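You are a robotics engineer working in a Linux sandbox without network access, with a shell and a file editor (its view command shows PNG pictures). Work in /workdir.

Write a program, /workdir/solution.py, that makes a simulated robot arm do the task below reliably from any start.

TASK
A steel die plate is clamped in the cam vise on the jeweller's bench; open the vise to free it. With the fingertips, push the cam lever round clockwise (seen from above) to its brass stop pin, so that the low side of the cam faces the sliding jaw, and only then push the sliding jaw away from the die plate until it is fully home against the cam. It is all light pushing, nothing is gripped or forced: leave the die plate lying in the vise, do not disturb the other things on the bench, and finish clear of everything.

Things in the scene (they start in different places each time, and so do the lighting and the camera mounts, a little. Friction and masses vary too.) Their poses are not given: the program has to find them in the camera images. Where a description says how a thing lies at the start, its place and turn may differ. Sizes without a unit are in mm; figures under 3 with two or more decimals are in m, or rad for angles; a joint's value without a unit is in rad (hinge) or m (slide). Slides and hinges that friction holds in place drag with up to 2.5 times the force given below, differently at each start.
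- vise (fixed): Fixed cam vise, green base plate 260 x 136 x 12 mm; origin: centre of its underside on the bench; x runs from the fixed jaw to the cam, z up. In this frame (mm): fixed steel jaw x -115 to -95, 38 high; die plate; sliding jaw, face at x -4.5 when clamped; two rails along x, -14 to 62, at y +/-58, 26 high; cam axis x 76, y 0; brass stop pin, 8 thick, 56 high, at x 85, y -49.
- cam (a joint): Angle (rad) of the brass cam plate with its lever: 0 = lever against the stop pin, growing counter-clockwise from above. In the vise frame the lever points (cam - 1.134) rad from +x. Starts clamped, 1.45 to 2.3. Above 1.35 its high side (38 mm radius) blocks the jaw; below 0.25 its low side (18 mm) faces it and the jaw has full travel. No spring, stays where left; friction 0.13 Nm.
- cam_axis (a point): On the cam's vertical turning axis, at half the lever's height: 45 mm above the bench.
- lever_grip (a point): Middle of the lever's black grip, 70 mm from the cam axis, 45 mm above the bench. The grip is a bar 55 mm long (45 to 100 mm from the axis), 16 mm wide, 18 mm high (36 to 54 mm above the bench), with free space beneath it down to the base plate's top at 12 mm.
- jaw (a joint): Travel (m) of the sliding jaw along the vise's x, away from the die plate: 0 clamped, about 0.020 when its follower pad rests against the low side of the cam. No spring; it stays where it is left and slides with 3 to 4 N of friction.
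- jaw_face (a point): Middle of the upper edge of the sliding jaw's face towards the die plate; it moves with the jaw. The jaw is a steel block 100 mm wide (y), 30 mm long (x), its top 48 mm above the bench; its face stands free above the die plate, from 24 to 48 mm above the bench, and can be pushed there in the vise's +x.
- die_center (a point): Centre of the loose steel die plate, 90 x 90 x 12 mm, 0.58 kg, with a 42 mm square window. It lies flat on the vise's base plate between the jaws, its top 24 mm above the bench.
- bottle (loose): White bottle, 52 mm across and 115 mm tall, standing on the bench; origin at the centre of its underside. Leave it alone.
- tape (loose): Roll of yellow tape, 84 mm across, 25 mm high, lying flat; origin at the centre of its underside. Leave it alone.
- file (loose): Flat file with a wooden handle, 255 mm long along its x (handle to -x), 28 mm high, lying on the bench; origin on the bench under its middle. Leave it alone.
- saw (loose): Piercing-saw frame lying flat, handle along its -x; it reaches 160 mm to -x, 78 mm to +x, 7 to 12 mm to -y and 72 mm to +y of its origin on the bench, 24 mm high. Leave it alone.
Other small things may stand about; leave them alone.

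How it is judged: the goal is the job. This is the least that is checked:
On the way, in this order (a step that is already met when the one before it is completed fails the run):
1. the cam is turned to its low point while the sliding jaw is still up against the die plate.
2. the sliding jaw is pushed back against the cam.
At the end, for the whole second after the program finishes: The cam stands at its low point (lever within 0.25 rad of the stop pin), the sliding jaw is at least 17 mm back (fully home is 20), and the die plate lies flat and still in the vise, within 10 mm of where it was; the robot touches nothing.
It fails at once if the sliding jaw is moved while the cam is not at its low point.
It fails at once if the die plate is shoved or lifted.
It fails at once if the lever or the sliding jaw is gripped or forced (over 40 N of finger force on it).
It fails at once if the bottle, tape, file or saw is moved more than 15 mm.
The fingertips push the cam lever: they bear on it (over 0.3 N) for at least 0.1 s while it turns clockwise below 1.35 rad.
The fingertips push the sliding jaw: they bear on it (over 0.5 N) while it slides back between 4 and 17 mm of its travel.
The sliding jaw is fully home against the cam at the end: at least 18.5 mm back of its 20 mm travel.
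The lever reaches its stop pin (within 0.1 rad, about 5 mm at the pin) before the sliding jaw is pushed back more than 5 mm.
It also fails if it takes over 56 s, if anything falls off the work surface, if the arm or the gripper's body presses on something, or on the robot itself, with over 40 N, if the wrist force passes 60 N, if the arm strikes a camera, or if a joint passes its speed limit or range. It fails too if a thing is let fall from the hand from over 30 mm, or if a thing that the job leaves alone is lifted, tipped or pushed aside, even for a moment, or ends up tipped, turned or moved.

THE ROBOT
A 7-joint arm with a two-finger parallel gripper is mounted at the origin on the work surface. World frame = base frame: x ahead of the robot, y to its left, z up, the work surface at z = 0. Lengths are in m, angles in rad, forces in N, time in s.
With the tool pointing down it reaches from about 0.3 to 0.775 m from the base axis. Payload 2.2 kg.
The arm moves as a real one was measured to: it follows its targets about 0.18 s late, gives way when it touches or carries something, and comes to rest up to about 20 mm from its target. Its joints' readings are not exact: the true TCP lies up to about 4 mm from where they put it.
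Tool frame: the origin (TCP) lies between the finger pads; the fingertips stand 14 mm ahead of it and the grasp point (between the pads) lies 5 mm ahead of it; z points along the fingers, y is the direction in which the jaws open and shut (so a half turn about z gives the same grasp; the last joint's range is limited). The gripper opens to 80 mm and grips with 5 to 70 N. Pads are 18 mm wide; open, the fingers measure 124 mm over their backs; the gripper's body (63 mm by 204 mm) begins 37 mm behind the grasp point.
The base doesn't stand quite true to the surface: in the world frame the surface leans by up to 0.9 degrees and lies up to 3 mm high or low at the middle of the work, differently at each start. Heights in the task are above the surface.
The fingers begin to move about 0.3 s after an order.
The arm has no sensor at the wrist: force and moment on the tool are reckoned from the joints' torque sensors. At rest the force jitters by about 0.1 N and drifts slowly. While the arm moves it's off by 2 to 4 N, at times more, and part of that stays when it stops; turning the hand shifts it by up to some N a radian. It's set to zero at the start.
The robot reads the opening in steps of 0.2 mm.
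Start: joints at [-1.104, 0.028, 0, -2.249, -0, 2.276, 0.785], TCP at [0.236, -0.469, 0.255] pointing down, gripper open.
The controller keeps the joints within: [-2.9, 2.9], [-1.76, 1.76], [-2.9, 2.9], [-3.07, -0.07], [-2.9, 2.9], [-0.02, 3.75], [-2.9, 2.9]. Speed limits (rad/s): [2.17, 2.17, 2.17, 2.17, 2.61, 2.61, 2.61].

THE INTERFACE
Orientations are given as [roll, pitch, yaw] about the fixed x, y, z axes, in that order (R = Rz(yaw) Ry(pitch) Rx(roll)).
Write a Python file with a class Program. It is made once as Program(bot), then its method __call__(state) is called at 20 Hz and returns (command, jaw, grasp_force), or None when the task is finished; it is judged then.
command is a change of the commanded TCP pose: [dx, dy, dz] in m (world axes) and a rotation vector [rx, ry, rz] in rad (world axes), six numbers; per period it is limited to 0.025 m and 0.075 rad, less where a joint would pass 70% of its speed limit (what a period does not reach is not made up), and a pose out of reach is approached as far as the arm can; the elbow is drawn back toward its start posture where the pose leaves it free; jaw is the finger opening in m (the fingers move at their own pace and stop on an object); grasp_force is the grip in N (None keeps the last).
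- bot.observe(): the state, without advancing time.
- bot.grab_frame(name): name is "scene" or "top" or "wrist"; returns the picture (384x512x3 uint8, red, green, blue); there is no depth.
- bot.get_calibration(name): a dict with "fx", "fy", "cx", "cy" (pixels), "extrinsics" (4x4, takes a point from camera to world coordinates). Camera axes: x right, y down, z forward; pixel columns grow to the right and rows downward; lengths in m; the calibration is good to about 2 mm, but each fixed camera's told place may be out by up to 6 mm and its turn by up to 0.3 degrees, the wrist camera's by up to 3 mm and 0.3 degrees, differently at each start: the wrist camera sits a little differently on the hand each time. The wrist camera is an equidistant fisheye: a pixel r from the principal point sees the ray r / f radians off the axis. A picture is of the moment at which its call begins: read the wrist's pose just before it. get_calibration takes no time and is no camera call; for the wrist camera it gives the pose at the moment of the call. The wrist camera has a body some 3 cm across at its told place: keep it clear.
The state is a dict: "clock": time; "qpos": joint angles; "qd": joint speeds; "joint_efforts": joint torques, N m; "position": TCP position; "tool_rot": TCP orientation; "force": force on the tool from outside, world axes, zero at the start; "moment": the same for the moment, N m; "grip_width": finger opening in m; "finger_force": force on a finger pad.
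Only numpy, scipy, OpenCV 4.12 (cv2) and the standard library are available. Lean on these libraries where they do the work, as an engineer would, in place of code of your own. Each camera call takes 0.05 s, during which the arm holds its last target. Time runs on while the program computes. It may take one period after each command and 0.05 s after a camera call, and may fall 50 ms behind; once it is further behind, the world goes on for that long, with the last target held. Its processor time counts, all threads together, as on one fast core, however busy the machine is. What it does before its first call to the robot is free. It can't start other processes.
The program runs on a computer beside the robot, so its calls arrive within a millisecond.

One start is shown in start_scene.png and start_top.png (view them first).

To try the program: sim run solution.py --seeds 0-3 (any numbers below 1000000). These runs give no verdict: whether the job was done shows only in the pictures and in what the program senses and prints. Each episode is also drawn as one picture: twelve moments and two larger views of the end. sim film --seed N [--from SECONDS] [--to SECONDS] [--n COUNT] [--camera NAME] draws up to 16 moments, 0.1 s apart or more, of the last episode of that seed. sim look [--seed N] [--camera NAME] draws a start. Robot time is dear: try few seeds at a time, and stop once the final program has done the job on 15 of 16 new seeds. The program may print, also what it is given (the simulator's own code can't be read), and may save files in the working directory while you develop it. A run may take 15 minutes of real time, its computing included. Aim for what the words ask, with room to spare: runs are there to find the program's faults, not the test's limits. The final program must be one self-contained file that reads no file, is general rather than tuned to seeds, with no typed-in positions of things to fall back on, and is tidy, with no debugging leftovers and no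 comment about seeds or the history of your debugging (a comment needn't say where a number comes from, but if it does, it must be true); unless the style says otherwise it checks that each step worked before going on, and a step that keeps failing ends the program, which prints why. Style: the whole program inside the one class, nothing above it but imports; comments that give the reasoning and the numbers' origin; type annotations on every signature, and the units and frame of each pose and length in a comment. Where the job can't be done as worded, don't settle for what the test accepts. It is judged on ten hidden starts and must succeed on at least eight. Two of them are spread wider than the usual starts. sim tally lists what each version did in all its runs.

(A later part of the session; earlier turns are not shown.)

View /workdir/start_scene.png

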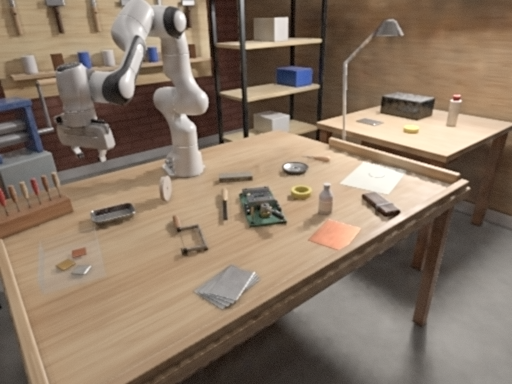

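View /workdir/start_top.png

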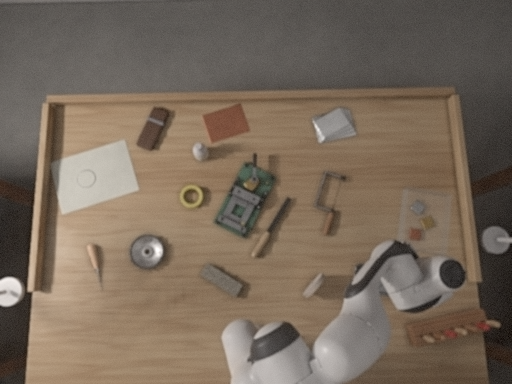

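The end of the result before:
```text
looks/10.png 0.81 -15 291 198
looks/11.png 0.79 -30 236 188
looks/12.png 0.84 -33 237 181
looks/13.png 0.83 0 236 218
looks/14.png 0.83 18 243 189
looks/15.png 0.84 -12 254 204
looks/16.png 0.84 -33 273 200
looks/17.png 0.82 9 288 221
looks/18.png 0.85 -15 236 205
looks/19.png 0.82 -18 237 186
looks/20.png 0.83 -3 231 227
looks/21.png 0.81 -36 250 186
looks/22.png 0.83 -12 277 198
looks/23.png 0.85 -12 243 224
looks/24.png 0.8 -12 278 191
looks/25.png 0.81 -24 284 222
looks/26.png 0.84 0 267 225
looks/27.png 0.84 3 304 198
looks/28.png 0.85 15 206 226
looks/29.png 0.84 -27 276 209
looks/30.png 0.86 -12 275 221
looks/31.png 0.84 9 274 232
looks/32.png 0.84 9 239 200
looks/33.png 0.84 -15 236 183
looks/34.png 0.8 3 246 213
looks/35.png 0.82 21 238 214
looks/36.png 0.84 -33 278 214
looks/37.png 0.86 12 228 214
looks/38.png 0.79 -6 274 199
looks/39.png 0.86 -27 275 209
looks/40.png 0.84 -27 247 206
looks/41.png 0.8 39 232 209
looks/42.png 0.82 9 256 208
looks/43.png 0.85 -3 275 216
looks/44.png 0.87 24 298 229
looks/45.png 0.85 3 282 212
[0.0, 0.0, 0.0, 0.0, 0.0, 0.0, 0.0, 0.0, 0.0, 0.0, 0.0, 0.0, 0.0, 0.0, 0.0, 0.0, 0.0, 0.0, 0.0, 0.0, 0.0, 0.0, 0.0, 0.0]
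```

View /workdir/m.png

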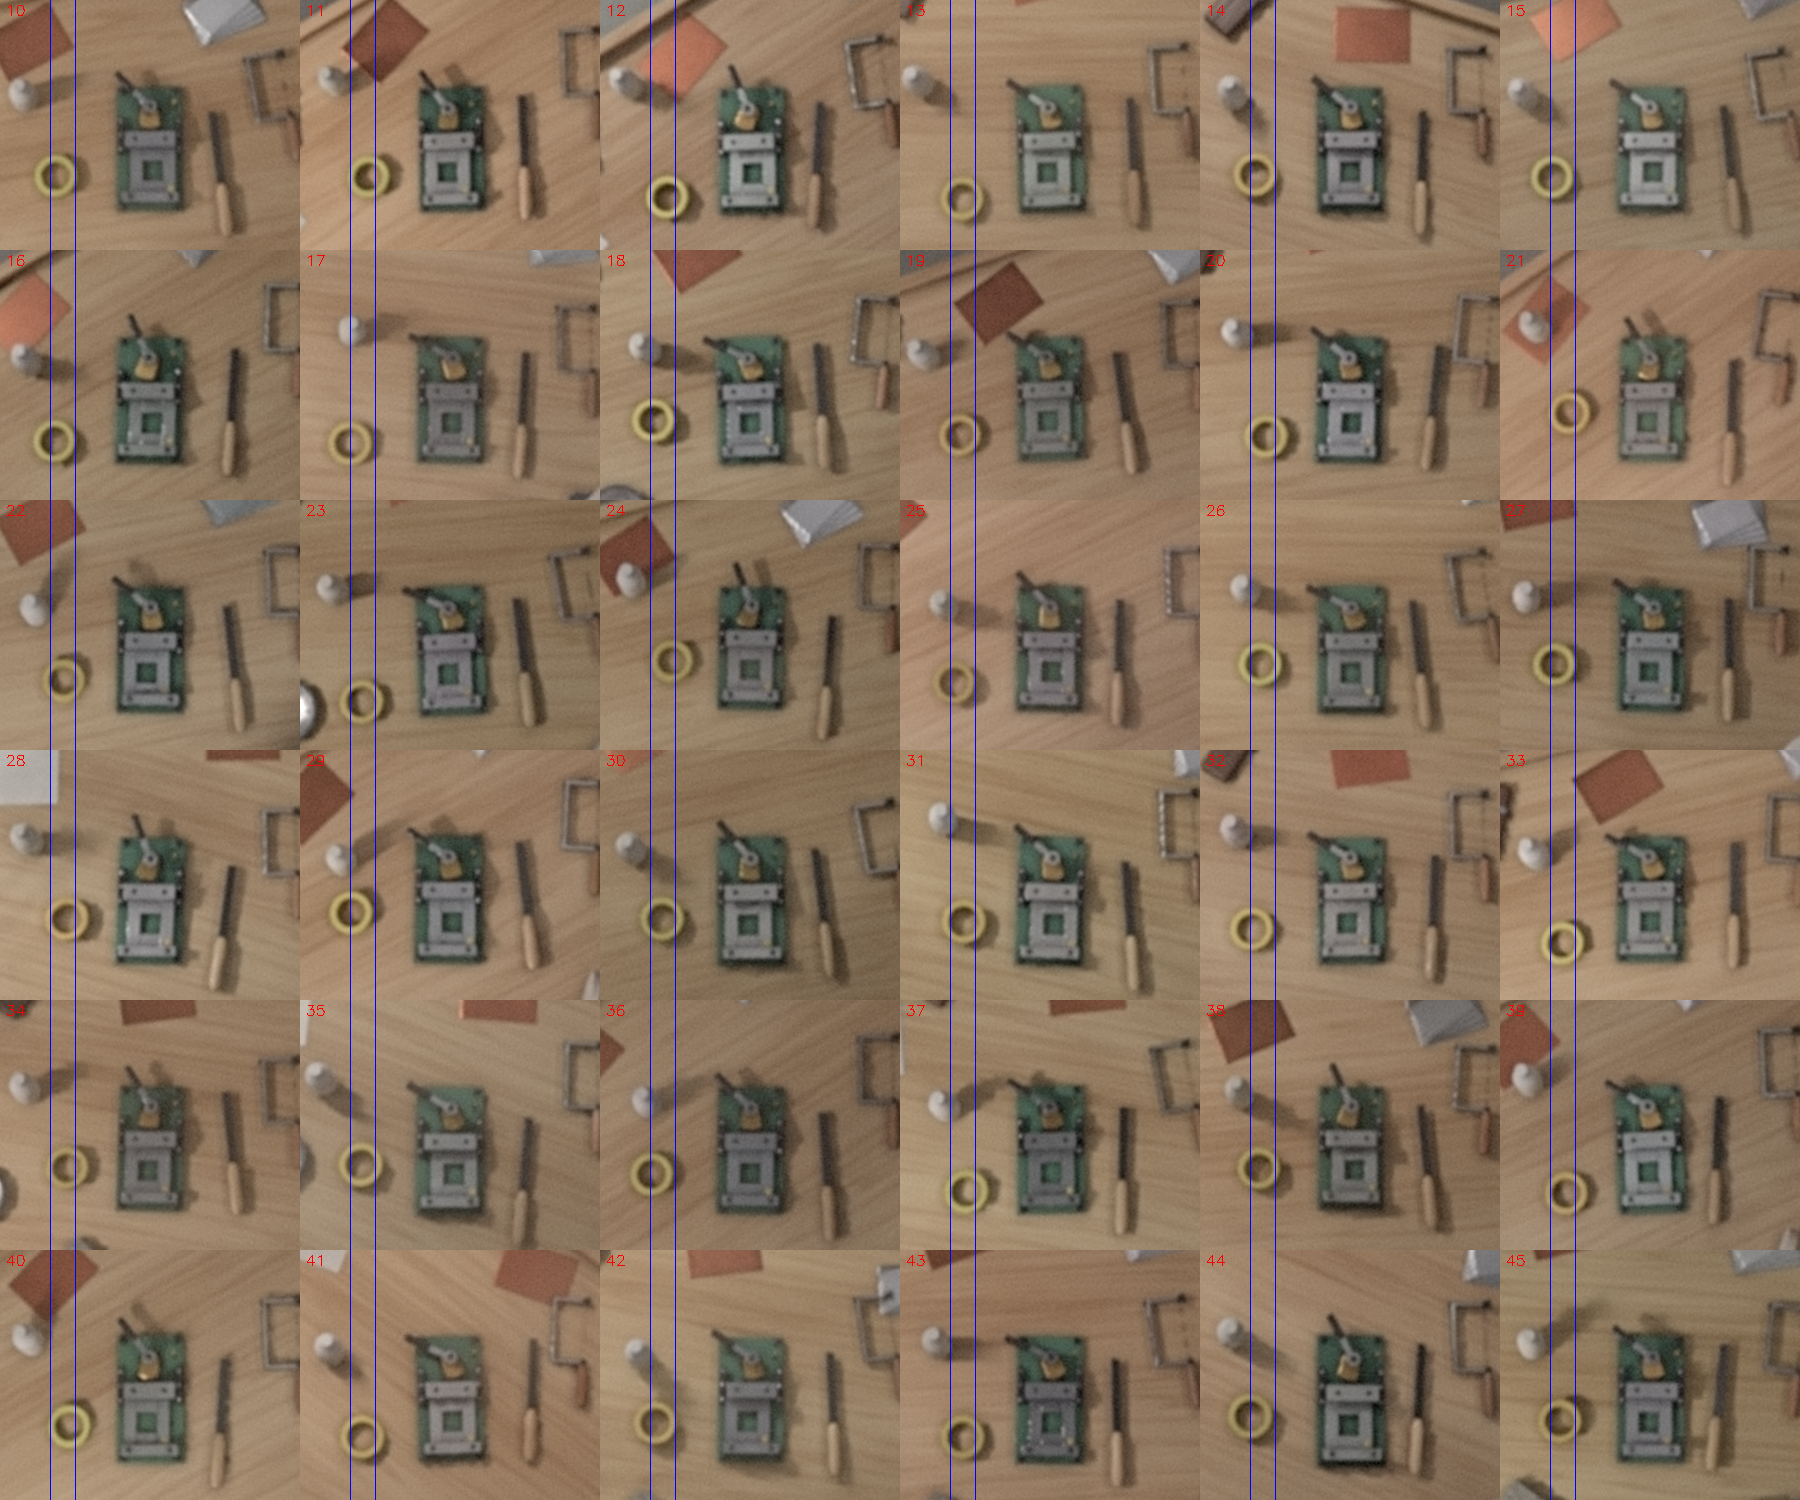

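```bash
cd /workdir; cat > solution.py <<'E'
from collections import deque
from collections.abc import Callable, Generator
from typing import Any

import cv2
import numpy as np
from scipy.ndimage import map_coordinates
from scipy.optimize import least_squares
from scipy.spatial.transform import Rotation


class Program:
    """Opens the cam vise with the closed fingertips: lever to its pin, then jaw to the cam.

    The top camera finds the vise roughly. The wrist camera then measures the vise's pose,
    the cam angle and the jaw travel, before and after each push. Each push runs until the
    arm feels the part's end stop.

    Units: m, rad, N, s. World frame: the robot's base. Vise frame: origin under the middle
    of the base plate, x towards the cam, z up. A "turn" is the hand's yaw in the vise frame,
    fingers down; at turn 0 the wrist camera is on the +x side and the body lies along y.
    """

    class Failure(Exception):
        """A step cannot be done; the message says why."""

    # A motion yields one six-number command per period.
    Motion = Generator[np.ndarray, None, Any]

    PERIOD = 0.05  # s, 20 Hz
    LAG_PERIODS = 4  # the arm follows about 0.18 s late
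    LAST_PUSH_START = 44.0  # s; a push and its check take about 10 s of the 56 s allowed
    TRIES = 3

    # From the task's description; m, vise frame.
    PLATE_HALF_X, PLATE_HALF_Y, PLATE_TOP = 0.130, 0.068, 0.012
    CAM_AXIS = np.array([0.076, 0.0, 0.0])
    LEVER_AT_PIN = -1.134  # rad from +x
    GRIP_INNER, GRIP_OUTER, GRIP_HALF_WIDTH, GRIP_TOP = 0.045, 0.100, 0.008, 0.054
    JAW_FACE, JAW_LENGTH, JAW_HALF_WIDTH, JAW_TOP = -0.0045, 0.030, 0.050, 0.048
    JAW_TRAVEL = 0.020
    # The two dark bolt heads on the jaw's top, measured in wrist pictures; m, vise frame.
    BOLT_Y, BOLT_RADIUS, BOLT_TOP = 0.030, 0.0045, 0.049

    # The closed fingers; m, tool frame.
    TIP_AHEAD = 0.014  # fingertips ahead of the TCP (given)
    TIP_HALF_X = 0.009  # half the pads' 18 mm width (given)
    TIP_HALF_Y = 0.014  # half the width over both fingers' backs, from wrist pictures

    # TCP positions and heights; m, vise frame.
    # From here the wrist camera sees the whole lever, the jaw and most of the plate.
    VIEW = np.array([0.060, 0.0, 0.175])
    # Fingertips 25 mm above the vise's highest part (the cam's hub, about 60 mm).
    HOVER_Z = 0.085 + TIP_AHEAD
    # Fingertips at 38 mm: 16 mm down the grip's side and 12 mm above the rails.
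    LEVER_Z = 0.038 + TIP_AHEAD
    # Fingertips at 35 mm: 13 mm down the jaw's face and 11 mm above the die plate.
    JAW_Z = 0.035 + TIP_AHEAD
    LEVER_RADIUS = 0.074  # from the cam axis; keeps the contact in the middle of the grip
    STANDOFF = 0.012  # gap to the part while descending; the errors add up to about 6 mm
    # At the lever the hand's 204 mm body lies along the vise, so that it stays over the
    # vise and away from tall things beside it. The other such turn can exceed joint 7.
    LEVER_TURN = np.pi / 2

    # What counts as done: inside the 0.1 rad and 18.5 mm asked for.
    CAM_DONE = 0.05  # rad
    JAW_DONE = 0.019  # m

    def __init__(self, bot: Any) -> None:
        self.bot = bot
        self.state: dict = {}
        # Commanded TCP pose (world frame, m); the commands are changes of it.
        self.sent_position = np.zeros(3)
        self.sent_rotation = Rotation.identity()
        # Learned offset of the command that cancels sag and joint friction; m, world axes.
        self.trim = np.zeros(3)
        # Pose of the vise frame in the world frame; m.
        self.vise_origin = np.zeros(3)
        self.vise_rotation = Rotation.identity()
        self.script = self.run()

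    def __call__(self, state: dict) -> tuple[np.ndarray, float, float] | None:
        self.state = state
        command = next(self.script, None)
        # The fingers stay shut, with a light grip, and serve as one pushing tip.
        return None if command is None else (command, 0.0, 10.0)

    # ---------------------------------------------------------------- the job

    def run(self) -> Motion:
        """The whole job; after a failure the hand rises clear and the reason is printed."""
        self.sent_position = np.array(self.state["position"])
        self.sent_rotation = Rotation.from_euler("xyz", self.state["tool_rot"])
        try:
            yield from self.open_vise()
        except self.Failure as failure:
            print(f"Stopped: {failure}")
            above = np.array(self.state["position"])  # m, world frame
            above[2] = max(above[2], self.VIEW[2])
            yield from self.travel(above, self.sent_rotation, speed=0.1)

    def open_vise(self) -> Motion:
        """Lever first, jaw second, each repeated until a picture shows that it is home."""
        self.find_vise()
        cam, jaw = yield from self.inspect()

        tries = 0
        while cam > self.CAM_DONE:
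            self.allow_try(tries, f"the lever is still {cam:.2f} rad from its pin")
            tries += 1
            yield from self.push_lever(cam)
            cam, jaw = yield from self.inspect()

        tries = 0
        while jaw < self.JAW_DONE:
            self.allow_try(tries, f"the jaw is only {jaw * 1e3:.1f} mm back")
            tries += 1
            yield from self.push_jaw(jaw)
            cam, jaw = yield from self.inspect()
            if cam > 2 * self.CAM_DONE:
                raise self.Failure(f"the lever has left its pin by {cam:.2f} rad")
        print(f"Vise open: lever {cam:.3f} rad from its pin, jaw {jaw * 1e3:.1f} mm back.")

    def allow_try(self, tries: int, problem: str) -> None:
        """Ends the job when a step has used up its tries or the time."""
        if tries >= self.TRIES:
            raise self.Failure(f"{problem} after {tries} pushes")
        if self.state["clock"] > self.LAST_PUSH_START:
            raise self.Failure(f"{problem} and there is no time for another push")

    def push_lever(self, cam: float) -> Motion:
        """Pushes the lever from the angle cam (rad) clockwise to its pin."""
        radius = self.LEVER_RADIUS

        # The path is an arc about the cam axis; s (m) runs clockwise from the vise's +x.
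        def path(s: float) -> np.ndarray:
            angle = -s / radius
            return self.CAM_AXIS + [radius * np.cos(angle), radius * np.sin(angle), self.LEVER_Z]

        def progress(point: np.ndarray) -> float:
            x, y, _ = point - self.CAM_AXIS
            return -radius * np.arctan2(y, x)

        # Where on the arc the fingers' nearest corner is `gap` (m) from the grip's side.
        def behind(cam_angle: float, gap: float) -> float:
            lever = cam_angle + self.LEVER_AT_PIN
            skew = lever - self.LEVER_TURN
            corner = self.TIP_HALF_X * abs(np.sin(skew)) + self.TIP_HALF_Y * abs(np.cos(skew))
            return -radius * (lever + np.arcsin((self.GRIP_HALF_WIDTH + corner + gap) / radius))

        start, end = behind(cam, self.STANDOFF), behind(0.0, 0.0)
        yield from self.stroke(path, progress, start, end, self.LEVER_TURN)

    def push_jaw(self, jaw: float) -> Motion:
        """Pushes the middle of the jaw's face, now jaw (m) back, home with the pads' flat side."""
        touch = self.JAW_FACE - self.TIP_HALF_X  # m, vise x of the TCP at the clamped jaw
        yield from self.stroke(
            path=lambda s: np.array([s, 0.0, self.JAW_Z]),
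            progress=lambda point: point[0],
            start=touch + jaw - self.STANDOFF,
            end=touch + self.JAW_TRAVEL,
            turn=0.0,
        )

    # ---------------------------------------------------------------- motion

    def stroke(
        self,
        path: Callable[[float], np.ndarray],
        progress: Callable[[np.ndarray], float],
        start: float,
        end: float,
        turn: float,
    ) -> Motion:
        """Comes down behind a part, pushes it to its stop, backs off and rises.

        path maps a distance s (m) to a TCP position (m, vise frame) and progress maps back.
        start is clear of the part; end is where the stop is expected.
        """
        hand = self.hand_rotation(turn)
        low = path(start)
        high = np.array([*low[:2], self.HOVER_Z])
        yield from self.travel(self.to_world(high), hand, speed=0.15)
        yield from self.settle(self.to_world(high))
        landed_clear = yield from self.travel(self.to_world(low), hand, speed=0.05, guard=True)
        if landed_clear:
            yield from self.settle(self.to_world(low))
            yield from self.push(path, progress, start, end)
            # Let go backwards before rising, so that friction cannot drag the part.
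            yield from self.travel(self.to_world(path(progress(self.tcp()) - 0.008)), hand, speed=0.04)
            yield from self.hold(0.2)
        else:
            print("The fingers met something on the way down; looking again.")
        high = np.array([*self.tcp()[:2], self.HOVER_Z])
        yield from self.travel(self.to_world(high), hand, speed=0.1)

    def push(
        self,
        path: Callable[[float], np.ndarray],
        progress: Callable[[np.ndarray], float],
        start: float,
        end: float,
    ) -> Motion:
        """Leads the compliant arm along the path (as for stroke) until it meets the stop."""
        force_at_rest = np.array(self.state["force"])  # N, world axes
        history: deque = deque(maxlen=40)  # (distance in m, resisting force in N)
        target = start  # m along the path
        while True:
            s = progress(self.tcp())
            on_path = self.to_world(path(s))
            ahead = self.to_world(path(s + 1e-4)) - on_path
            ahead /= np.linalg.norm(ahead)
            resistance = -(self.state["force"] - force_at_rest) @ ahead
            history.append((s, resistance))
            still = [force for distance, force in history if s - distance < 0.001]
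            if s > end - 0.006 and resistance - still[0] > 7.0:
                break
            if resistance > 22.0 or target - s > 0.040 or s > end + 0.010:
                break
            target += self.PERIOD * np.interp(end - s, [0.012, 0.035], [0.014, 0.055])
            self.trim += 2.5 * self.PERIOD * (on_path - self.state["position"])
            self.trim = np.clip(self.trim, -0.02, 0.02)
            yield self.command(self.to_world(path(target)), self.sent_rotation)

    def travel(self, goal: np.ndarray, hand: Rotation, speed: float, guard: bool = False) -> Motion:
        """Moves the TCP straight to goal (m, world frame) at a mean speed (m/s).

        With guard it gives up, returning False, when something pushes the fingers up.
        """
        origin, hand_before = self.sent_position - self.trim, self.sent_rotation
        swing = (hand * hand_before.inv()).as_rotvec()
        # A mean 0.85 rad/s peaks at 0.064 rad per period, inside the 0.075 rad allowed.
        duration = max(np.linalg.norm(goal - origin) / speed, np.linalg.norm(swing) / 0.85, 0.3)
        count = int(np.ceil(duration / self.PERIOD))
        lift_at_rest = self.state["force"][2]
        recent = deque([origin] * self.LAG_PERIODS, maxlen=self.LAG_PERIODS)
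        for share in np.arange(1, count + 1) / count:
            share = share * share * (3 - 2 * share)
            point = origin + share * (goal - origin)
            if guard:
                # 10 N is well above the 2 to 4 N by which the reading errs in motion.
                if self.state["force"][2] - lift_at_rest > 10.0:
                    return False
                self.adjust_trim(recent[0])
            recent.append(point)
            yield self.command(point, Rotation.from_rotvec(share * swing) * hand_before)
        return True

    def settle(self, goal: np.ndarray) -> Motion:
        """Trims until the TCP is within 1.5 mm of goal (m, world frame), for 1.5 s at most."""
        yield from self.hold(self.LAG_PERIODS * self.PERIOD)
        for _ in range(30):
            if np.linalg.norm(goal - self.state["position"]) < 0.0015:
                return
            self.adjust_trim(goal)
            yield self.command(goal, self.sent_rotation)

    def hold(self, duration: float) -> Motion:
        """Keeps the last target for duration (s)."""
        for _ in range(round(duration / self.PERIOD)):
            yield np.zeros(6)

    def adjust_trim(self, wanted: np.ndarray) -> None:
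        """Integrates the TCP's error from wanted (m, world frame) into the trim."""
        # A gain of 2.5/s is stable with the 0.18 s lag; the arm rests up to 20 mm off.
        error = wanted - self.state["position"]
        self.trim = np.clip(self.trim + 2.5 * self.PERIOD * error, -0.02, 0.02)

    def command(self, point: np.ndarray, hand: Rotation) -> np.ndarray:
        """The change of commanded pose that aims the TCP at point (m, world frame)."""
        position = point + self.trim
        change = np.r_[position - self.sent_position, (hand * self.sent_rotation.inv()).as_rotvec()]
        self.sent_position, self.sent_rotation = position, hand
        return change

    def hand_rotation(self, turn: float) -> Rotation:
        """The tool's orientation in the world frame: fingers down, at turn (rad) to the vise."""
        return self.vise_rotation * Rotation.from_euler("xyz", [np.pi, 0.0, turn])

    def to_world(self, points: np.ndarray) -> np.ndarray:
        """Takes points (m, shape (..., 3)) from the vise frame to the world frame."""
        return points @ self.vise_rotation.as_matrix().T + self.vise_origin

    def tcp(self) -> np.ndarray:
        """The measured TCP position; m, vise frame."""
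        return self.vise_rotation.inv().apply(self.state["position"] - self.vise_origin)

    # ---------------------------------------------------------------- vision

    def find_vise(self) -> None:
        """Sets the vise's pose, to about 10 mm and 3 degrees, from the top camera."""
        calibration = self.bot.get_calibration("top")
        picture = cv2.GaussianBlur(self.bot.grab_frame("top").astype(np.float32), (0, 0), 1.0)
        red, green = picture[..., 0], picture[..., 1]
        # Positive on the green plate, near zero on steel, negative on wood, in any light.
        greenness = (green - red) / (green + red + 10)

        # Map it onto the plane of the plate's top, over all that the arm can reach.
        cell, half = 0.006, 26  # m; cells from the template's middle to its border
        xs, ys = np.meshgrid(np.arange(0.05, 0.95, cell), np.arange(-0.65, 0.65, cell))
        plane = np.dstack([xs, ys, np.full_like(xs, self.PLATE_TOP)])  # m, world frame
        pixels = self.project(plane, calibration, fisheye=False).astype(np.float32)
        bench = cv2.remap(greenness, pixels, None, cv2.INTER_LINEAR, borderMode=cv2.BORDER_REPLICATE)

        u, v = np.meshgrid(*[np.arange(-half, half + 1) * cell] * 2)
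        matches = []
        for yaw in np.radians(np.arange(-180, 180, 6)):
            # The vise from above (m, vise frame); the steel and brass tell its ends apart.
            x, y = u * np.cos(yaw) + v * np.sin(yaw), v * np.cos(yaw) - u * np.sin(yaw)
            template = ((abs(x) < self.PLATE_HALF_X) & (abs(y) < self.PLATE_HALF_Y)).astype(np.float32)
            template[(x > -0.115) & (x < 0.026) & (abs(y) < 0.048)] = 0.4  # jaws and die plate
            template[(abs(x + 0.050) < 0.021) & (abs(y) < 0.021)] = 1.0  # the die's window
            template[np.hypot(x - 0.070, y) < 0.028] = 0.1  # cam
            _, score, _, (column, row) = cv2.minMaxLoc(cv2.matchTemplate(bench, template, cv2.TM_CCOEFF_NORMED))
            matches.append((score, yaw, row + half, column + half))
        score, yaw, row, column = max(matches)
        if score < 0.6:  # the vise correlates at about 0.8
            raise self.Failure(f"the top camera does not see the vise (best match {score:.2f})")
        self.vise_origin = np.array([xs[row, column], ys[row, column], 0.0])
        self.vise_rotation = Rotation.from_euler("z", yaw)

    def inspect(self) -> Motion:
        """Looks from VIEW, updates the vise's pose and returns (cam in rad, jaw travel in m)."""
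        for _ in range(self.TRIES):
            yield from self.travel(self.to_world(self.VIEW), self.hand_rotation(0.0), speed=0.2)
            yield from self.hold(0.5)
            calibration = self.bot.get_calibration("wrist")
            picture = cv2.GaussianBlur(self.bot.grab_frame("wrist").astype(np.float32), (0, 0), 0.8)
            try:
                self.fit_plate(picture, calibration)
                return self.measure_cam(picture, calibration), self.measure_jaw(picture, calibration)
            except self.Failure as failure:
                problem = failure
        raise problem

    def fit_plate(self, picture: np.ndarray, calibration: dict) -> None:
        """Refines the vise's pose so that the plate's outline lies on the green-to-wood edges."""
        # Points on the outline (m, vise frame) and their outward normals. The rails hide
        # the middle of each side and the hand hides the near end.
        along = np.r_[np.arange(-0.095, -0.030, 0.003), np.arange(0.072, 0.126, 0.003)]
        across = np.arange(-0.063, 0.064, 0.003)
        points = np.array(
            [[x, side * self.PLATE_HALF_Y, self.PLATE_TOP] for side in (-1, 1) for x in along]
            + [[self.PLATE_HALF_X, y, self.PLATE_TOP] for y in across]
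        )
        normals = np.array([[0, side, 0] for side in (-1, 1) for _ in along] + [[1, 0, 0]] * len(across))
        greenness = picture[..., 1:2] - picture[..., 0:1]
        camera = np.asarray(calibration["extrinsics"])[:3, 3]  # m, world frame

        def misses(pose: np.ndarray, rays: np.ndarray) -> np.ndarray:
            # How far (mm) each edge's ray meets the plate's plane from its outline point.
            # pose: the vise's origin (m) and roll, pitch, yaw (rad) in the world frame.
            axes = Rotation.from_euler("xyz", pose[3:]).as_matrix()
            eye, rays = (camera - pose[:3]) @ axes, rays @ axes
            hits = eye + rays * ((self.PLATE_TOP - eye[2]) / rays[:, 2:])
            # The bench leans by under a degree: two more terms hold roll and pitch small.
            return np.r_[1e3 * np.sum((hits - points) * normals, axis=1), pose[3:5] / 0.01]

        pose = np.r_[self.vise_origin, self.vise_rotation.as_euler("xyz")]
        for reach in (0.022, 0.008, 0.003):  # m either side of the outline, coarse to fine
            offsets = np.linspace(-reach, reach, 89)
            axes = Rotation.from_euler("xyz", pose[3:]).as_matrix()
            lines = (points[:, None] + normals[:, None] * offsets[:, None]) @ axes.T + pose[:3]
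            step = 0.001 * (normals @ axes.T)[:, None]
            fall = self.sample(greenness, calibration, lines - step) - self.sample(greenness, calibration, lines + step)
            edges = lines[np.arange(len(points)), np.argmax(np.nan_to_num(fall[..., 0]), axis=1)]
            fit = least_squares(misses, pose, args=(edges - camera,), loss="cauchy", f_scale=reach * 200, x_scale="jac")
            pose = fit.x
        # The lever hides a few points; most of both the sides and the far end must agree.
        agree = abs(fit.fun[:-2]) < 1.0
        if min(agree[: -len(across)].mean(), agree[-len(across) :].mean()) < 0.5:
            raise self.Failure("the wrist camera cannot make out the vise's base plate")
        self.vise_origin, self.vise_rotation = pose[:3], Rotation.from_euler("xyz", pose[3:])

    def measure_cam(self, picture: np.ndarray, calibration: dict) -> float:
        """The cam angle (rad) at which the outline of the grip's top fits the picture best."""
        # Outline points (m) and normals in a frame that turns with the lever.
        along = np.linspace(self.GRIP_INNER + 0.003, self.GRIP_OUTER - 0.003, 20)
        across = np.linspace(-0.005, 0.005, 5)
        points = np.array(
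            [[r, side * self.GRIP_HALF_WIDTH, self.GRIP_TOP] for side in (-1, 1) for r in along]
            + [[r, y, self.GRIP_TOP] for r in (self.GRIP_INNER, self.GRIP_OUTER) for y in across]
        )
        normals = np.array([[0, side, 0] for side in (-1, 1) for _ in along] + [[end, 0, 0] for end in (-1, 1) for _ in across])
        cams = np.arange(-0.2, 2.5, 0.005)
        turns = Rotation.from_euler("z", (cams + self.LEVER_AT_PIN)[:, None]).as_matrix().transpose(0, 2, 1)
        best = self.best_outline(picture, calibration, points @ turns + self.CAM_AXIS, normals @ turns, "lever")
        return float(cams[best])

    def measure_jaw(self, picture: np.ndarray, calibration: dict) -> float:
        """The jaw travel (m) at which its top's long edges and bolt heads fit the picture best."""
        angles = np.linspace(0, 2 * np.pi, 24, endpoint=False)
        ring = np.c_[np.cos(angles), np.sin(angles), np.zeros_like(angles)]
        across = np.linspace(-0.9, 0.9, 16) * self.JAW_HALF_WIDTH
        middle = self.JAW_FACE + self.JAW_LENGTH / 2
        points = np.vstack(  # m, vise frame, jaw clamped
            [[middle, side * self.BOLT_Y, self.BOLT_TOP] + self.BOLT_RADIUS * ring for side in (-1, 1)]
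            + [[middle + end * self.JAW_LENGTH / 2, y, self.JAW_TOP] for end in (-1, 1) for y in across]
        )
        normals = np.vstack([ring, ring] + [[end, 0, 0] for end in (-1, 1) for _ in across])
        travels = np.arange(-0.005, self.JAW_TRAVEL + 0.005, 0.0001)
        shifted = points + travels[:, None, None] * np.array([1.0, 0.0, 0.0])
        return float(travels[self.best_outline(picture, calibration, shifted, normals, "jaw")])

    def best_outline(
        self, picture: np.ndarray, calibration: dict, points: np.ndarray, normals: np.ndarray, name: str
    ) -> int:
        """Index of the candidate outline (m, vise frame) with the most colour change across it."""
        step = 0.0008 * normals  # m, about one pixel
        change = self.sample(picture, calibration, self.to_world(points + step))
        change -= self.sample(picture, calibration, self.to_world(points - step))
        # The root favours an outline that is all there over a few strong edges.
        scores = np.nan_to_num(np.sqrt(np.linalg.norm(change, axis=-1))).mean(axis=1)
        if scores.max() < 1.3 * np.median(scores):
            raise self.Failure(f"the wrist camera cannot make out the {name}")
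        return int(np.argmax(scores))

    def sample(self, picture: np.ndarray, calibration: dict, points: np.ndarray) -> np.ndarray:
        """A wrist picture's channels at points (m, world frame); NaN outside the picture."""
        columns, rows = np.moveaxis(self.project(points, calibration, fisheye=True), -1, 0)
        channels = np.moveaxis(picture, -1, 0)
        return np.stack([map_coordinates(c, [rows, columns], order=1, cval=np.nan) for c in channels], axis=-1)

    @staticmethod
    def project(points: np.ndarray, calibration: dict, fisheye: bool) -> np.ndarray:
        """Pixel (column, row) of points (m, world frame), for a pinhole or equidistant lens."""
        pose = np.asarray(calibration["extrinsics"])
        local = (points - pose[:3, 3]) @ pose[:3, :3]  # m, camera frame
        if fisheye:
            off_axis = np.maximum(np.linalg.norm(local[..., :2], axis=-1, keepdims=True), 1e-9)
            scale = np.arctan2(off_axis, local[..., 2:]) / off_axis
        else:
            scale = 1 / local[..., 2:]
        return local[..., :2] * scale * [calibration["fx"], calibration["fy"]] + [calibration["cx"], calibration["cy"]]
E
cat > off.py <<'E'
import pickle,glob,numpy as np,cv2,time
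from solution import Program
class B:
    def get_calibration(s,n): return s.f[2]
    def grab_frame(s,n): return s.f[1]
out=[]
for fn in sorted(glob.glob('data/ex*')):
    log,fr=pickle.load(open(fn,'rb')); b=B(); p=Program(b); b.f=fr[0]
    t=time.process_time(); p.find_vise(); print(p.vise_origin,p.vise_rotation.as_euler('xyz'),time.process_time()-t)
    for k in (5,3,4):
        f=fr[k]; pic=cv2.GaussianBlur(f[1].astype(np.float32),(0,0),.8); t=time.process_time()
        for g in (p.fit_plate,p.measure_cam,p.measure_jaw):
            try: print(g(pic,f[2]),end=' ')
            except p.Failure as e: print(e,end=' ')
        print(p.vise_origin.round(4),p.vise_rotation.as_euler('xyz').round(4),time.process_time()-t)
        Y,X=np.meshgrid(np.arange(.1,-.1,-.0004),np.arange(.18,-.13,-.0004))
        o=np.nan_to_num(p.sample(f[1].astype(np.float32),f[2],p.to_world(np.dstack([X,Y,X*0+.048])))).astype(np.uint8)[...,::-1].copy()
        px=lambda x,y:(round((.1-y)/.0004),round((.18-x)/.0004))
        cv2.rectangle(o,px(-.0045,.05),px(.0255,-.05),(0,0,255))
        for y in(-.03,.03): cv2.circle(o,px(.0105,y),11,(0,0,255))
        out.append(o)
cv2.imwrite('m.png',np.vstack([np.hstack(out[:3]),np.hstack(out[3:])]))
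E
python3 off.py
```

View /workdir/m.png

```text
[0.428 0.01  0.   ] [0.         0.         0.62831853] 0.027737260999999958
None 2.265000000000002 -0.0012999999999999904 [ 0.4258  0.002  -0.0014] [-0.0017  0.0182  0.5633] 0.03758810499999998
the wrist camera cannot make out the vise's base plate 2.275000000000002 -0.002599999999999994 [ 0.4258  0.002  -0.0014] [-0.0017  0.0182  0.5633] 0.04208548599999995
None 2.305000000000002 0.015300000000000053 [ 0.4133 -0.0085 -0.0018] [0.0009 0.014  0.5632] 0.04100131500000015
[ 0.542 -0.134  0.   ] [ 0.          0.         -0.83775804] 0.026665978999999895
None 1.7150000000000019 -0.0012999999999999904 [ 0.5385 -0.1363 -0.0068] [-0.0025 -0.0099 -0.8214] 0.03675826500000001
None -0.16999999999999998 0.016900000000000057 [ 0.5253 -0.1287 -0.004 ] [-0.1036 -0.0085 -0.8252] 0.04080417599999997
the wrist camera cannot make out the vise's base plate -0.09499999999999992 0.015500000000000052 [ 0.5253 -0.1287 -0.004 ] [-0.1036 -0.0085 -0.8252] 0.04632747800000003
```

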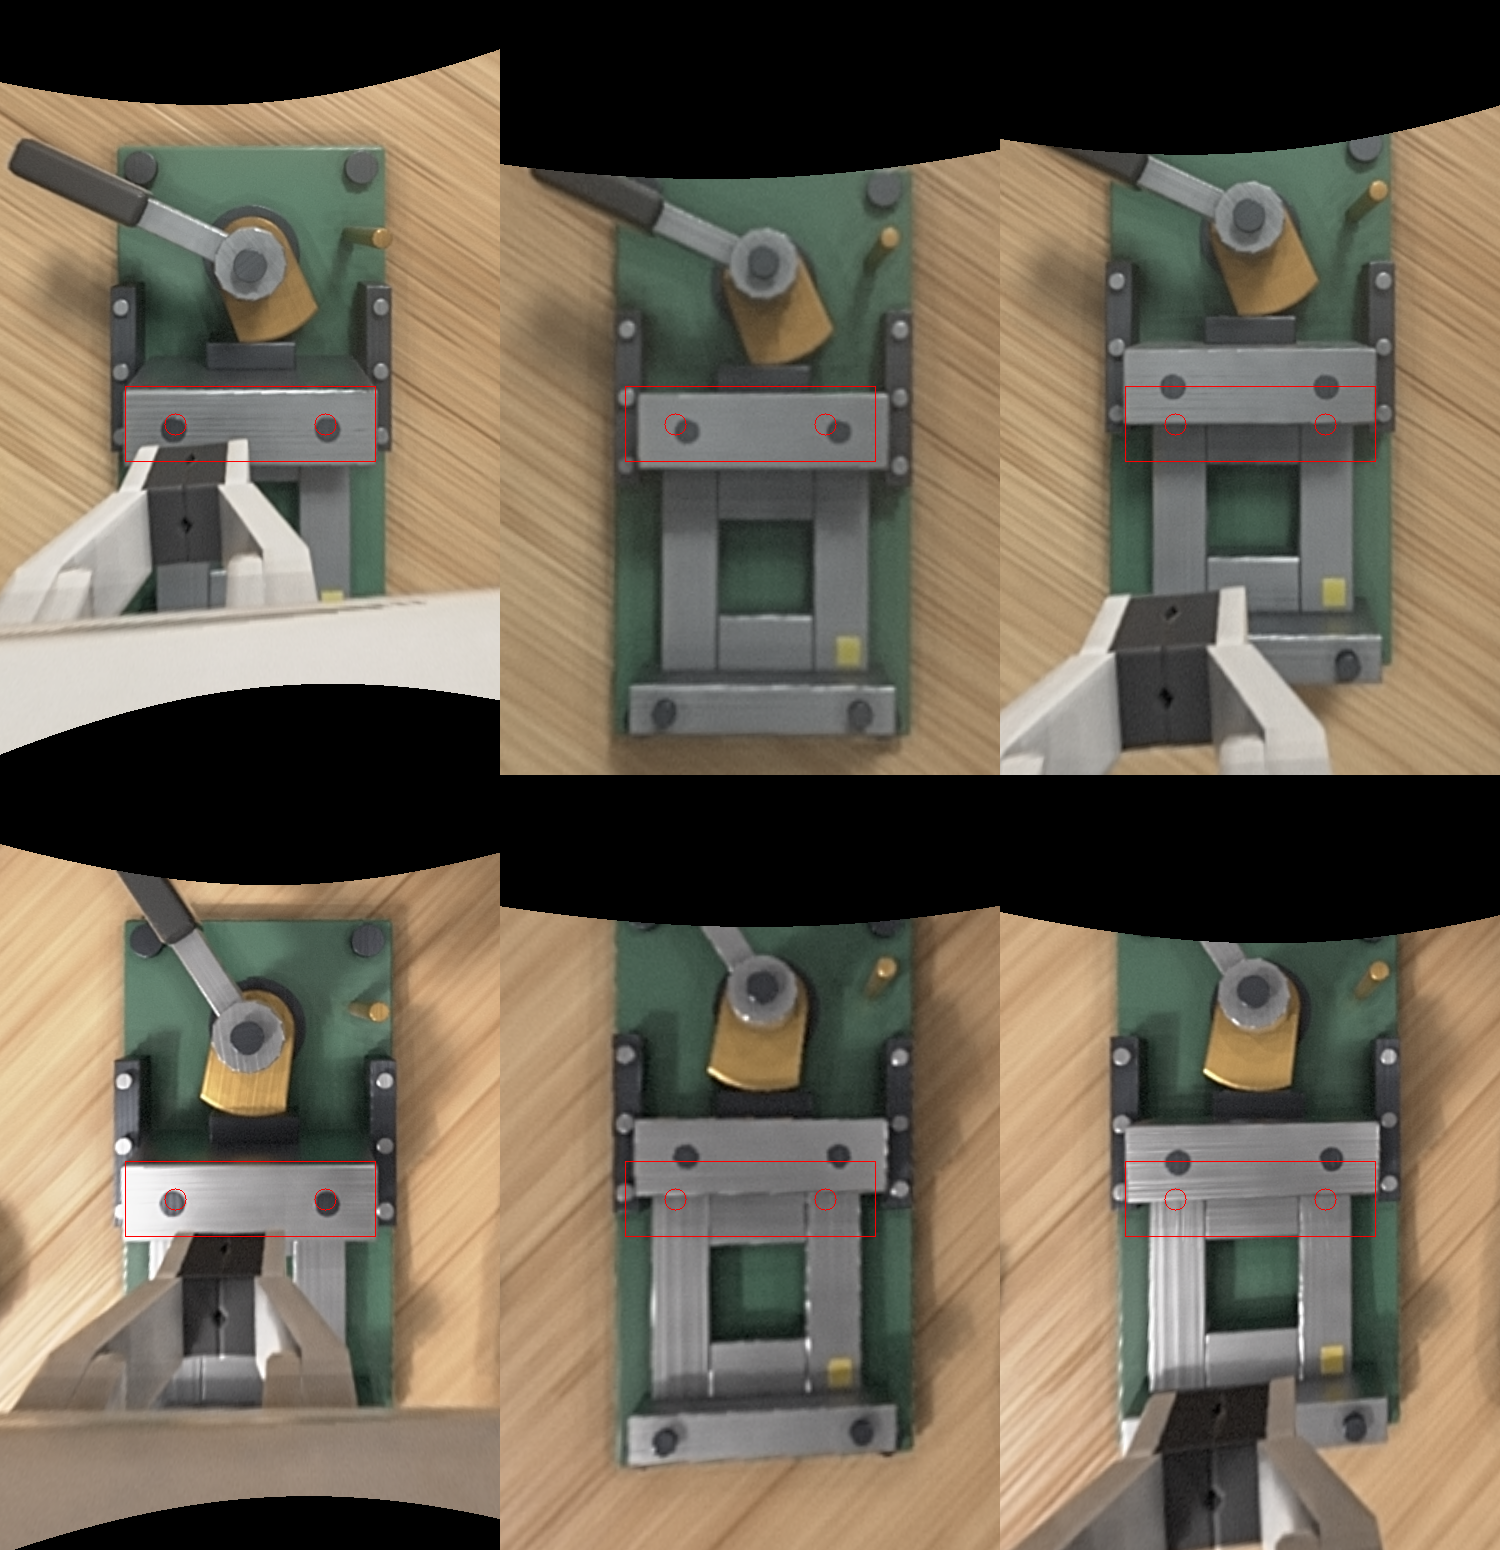

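```bash
cd /workdir; python3 - <<'E'
s=open('solution.py').read()
s=s.replace('''def misses(pose: np.ndarray, rays: np.ndarray) -> np.ndarray:''','''def misses(pose: np.ndarray, rays: np.ndarray, seen: np.ndarray) -> np.ndarray:''')
s=s.replace("np.r_[1e3 * np.sum(","np.r_[1e3 * seen * np.sum(")
s=s.replace('''            edges = lines[np.arange(len(points)), np.argmax(np.nan_to_num(fall[..., 0]), axis=1)]
            fit = least_squares(misses, pose, args=(edges - camera,), loss="cauchy", f_scale=reach * 200, x_scale="jac")
''','''            fall = np.nan_to_num(fall[..., 0])
            rays = lines[np.arange(len(points)), fall.argmax(axis=1)] - camera
            seen = fall.max(axis=1) > 8  # grey levels; less is noise, not an edge
            fit = least_squares(misses, pose, args=(rays, seen), loss="cauchy", f_scale=reach * 200, x_scale="jac")
''')
s=s.replace("agree = abs(fit.fun[:-2]) < 1.0","agree = seen & (abs(fit.fun[:-2]) < 1.0)")
s=s.replace("0.030, 0.0045, 0.049","0.030, 0.005, 0.050")
open('solution.py','w').write(s)
E
cat > dbg_tail.py <<'E'

import pickle, time
Base = Program
class Tap:
    def __init__(s, bot): s.bot=bot; s.fr=[]
    def get_calibration(s,n): s.c=s.bot.get_calibration(n); return s.c
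    def grab_frame(s,n): im=s.bot.grab_frame(n); s.fr.append((n,im,s.c)); return im
class Program(Base):
    def __init__(s, bot): super().__init__(Tap(bot)); s.log=[]; s.ph='go'
    def __call__(s, st):
        r=super().__call__(st)
        s.log.append((s.ph,dict(st),s.tcp(),s.vise_rotation.inv().apply(s.sent_position-s.vise_origin),s.vise_rotation.inv().apply(st['force']),s.trim.copy()))
        if r is None:
            n=f'data/run_{int(time.time()*1000)}.pkl'; pickle.dump((s.log,s.bot.fr),open(n,'wb')); print(n)
        return r
    def inspect(s):
        r=yield from super().inspect()
        print(f"t={s.state['clock']:.1f} cam {r[0]:.3f} jaw {r[1]*1e3:.1f}",(s.vise_origin*1e3).round(1),s.vise_rotation.as_euler('xyz').round(3)); return r
    def push(s,path,progress,start,end):
        s.ph='push'; f0=s.state['force'].copy(); n=len(s.log); e0=s.tcp()-path(start)
        yield from super().push(path,progress,start,end); s.ph='go'
        z=np.array([l[2][2] for l in s.log[n:]])-path(0)[2]
        print(f"  push t={s.state['clock']:.1f} start err {(e0*1e3).round(1)} past end {(progress(s.tcp())-end)*1e3:.1f} F {s.vise_rotation.inv().apply(s.state['force']-f0).round(1)} z {z.min()*1e3:.1f}..{z.max()*1e3:.1f}")
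E
cat solution.py dbg_tail.py > dev.py; sim run dev.py --seeds 1-2
```

```text
seed 1: ran (29.95 s)
  peaks (forces smoothed over 0.04 s; joint_speed as a share of its limit): {'wrist_N': 19.17, 'joint_speed': 0.48}
  printed:
    t=3.5 cam 2.260 jaw -1.0 [ 4.257e+02 -1.000e-01 -1.900e+00] [-0.     0.011  0.562]
      push t=13.4 start err [ 2.3 -0.8 -1.5] past end -5.7 F [6.1 7.9 5.5] z -3.0..5.5
    t=17.6 cam 0.010 jaw -1.7 [426.    0.7  -2.9] [-0.001  0.002  0.564]
      push t=25.8 start err [ 3.8 -2.5  0. ] past end 5.1 F [-14.2   1.5  11.6] z -0.3..4.8
    t=28.6 cam 0.010 jaw 19.6 [425.9   0.7  -3.1] [0.    0.003 0.564]
    Vise open: lever 0.010 rad from its pin, jaw 19.6 mm back.
    data/run_1799221353739.pkl
seed 2: ran (29.3 s)
  peaks (forces smoothed over 0.04 s; joint_speed as a share of its limit): {'wrist_N': 20.63, 'joint_speed': 0.5}
  printed:
    t=2.9 cam 1.720 jaw -1.2 [ 539.  -137.7   -7.4] [-0.    -0.008 -0.825]
      push t=12.7 start err [3.4 2.2 0.4] past end -7.3 F [10.2 14.1 -1.2] z -0.8..1.6
    t=16.9 cam 0.010 jaw -1.2 [ 538.7 -137.3   -7.4] [ 0.    -0.002 -0.825]
      push t=25.2 start err [ 1.2  0.8 -2.3] past end 2.4 F [-14.5  -4.1  15.3] z -2.3..4.9
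    t=27.9 cam 0.010 jaw 19.5 [ 538.7 -137.    -7.4] [-0.    -0.006 -0.824]
    Vise open: lever 0.010 rad from its pin, jaw 19.5 mm back.
    data/run_1799221353117.pkl
seed 1 drawn, picture: /workdir/pics/film_6_1.png
seed 2 drawn, picture: /workdir/pics/film_6_2.png
2 run
```

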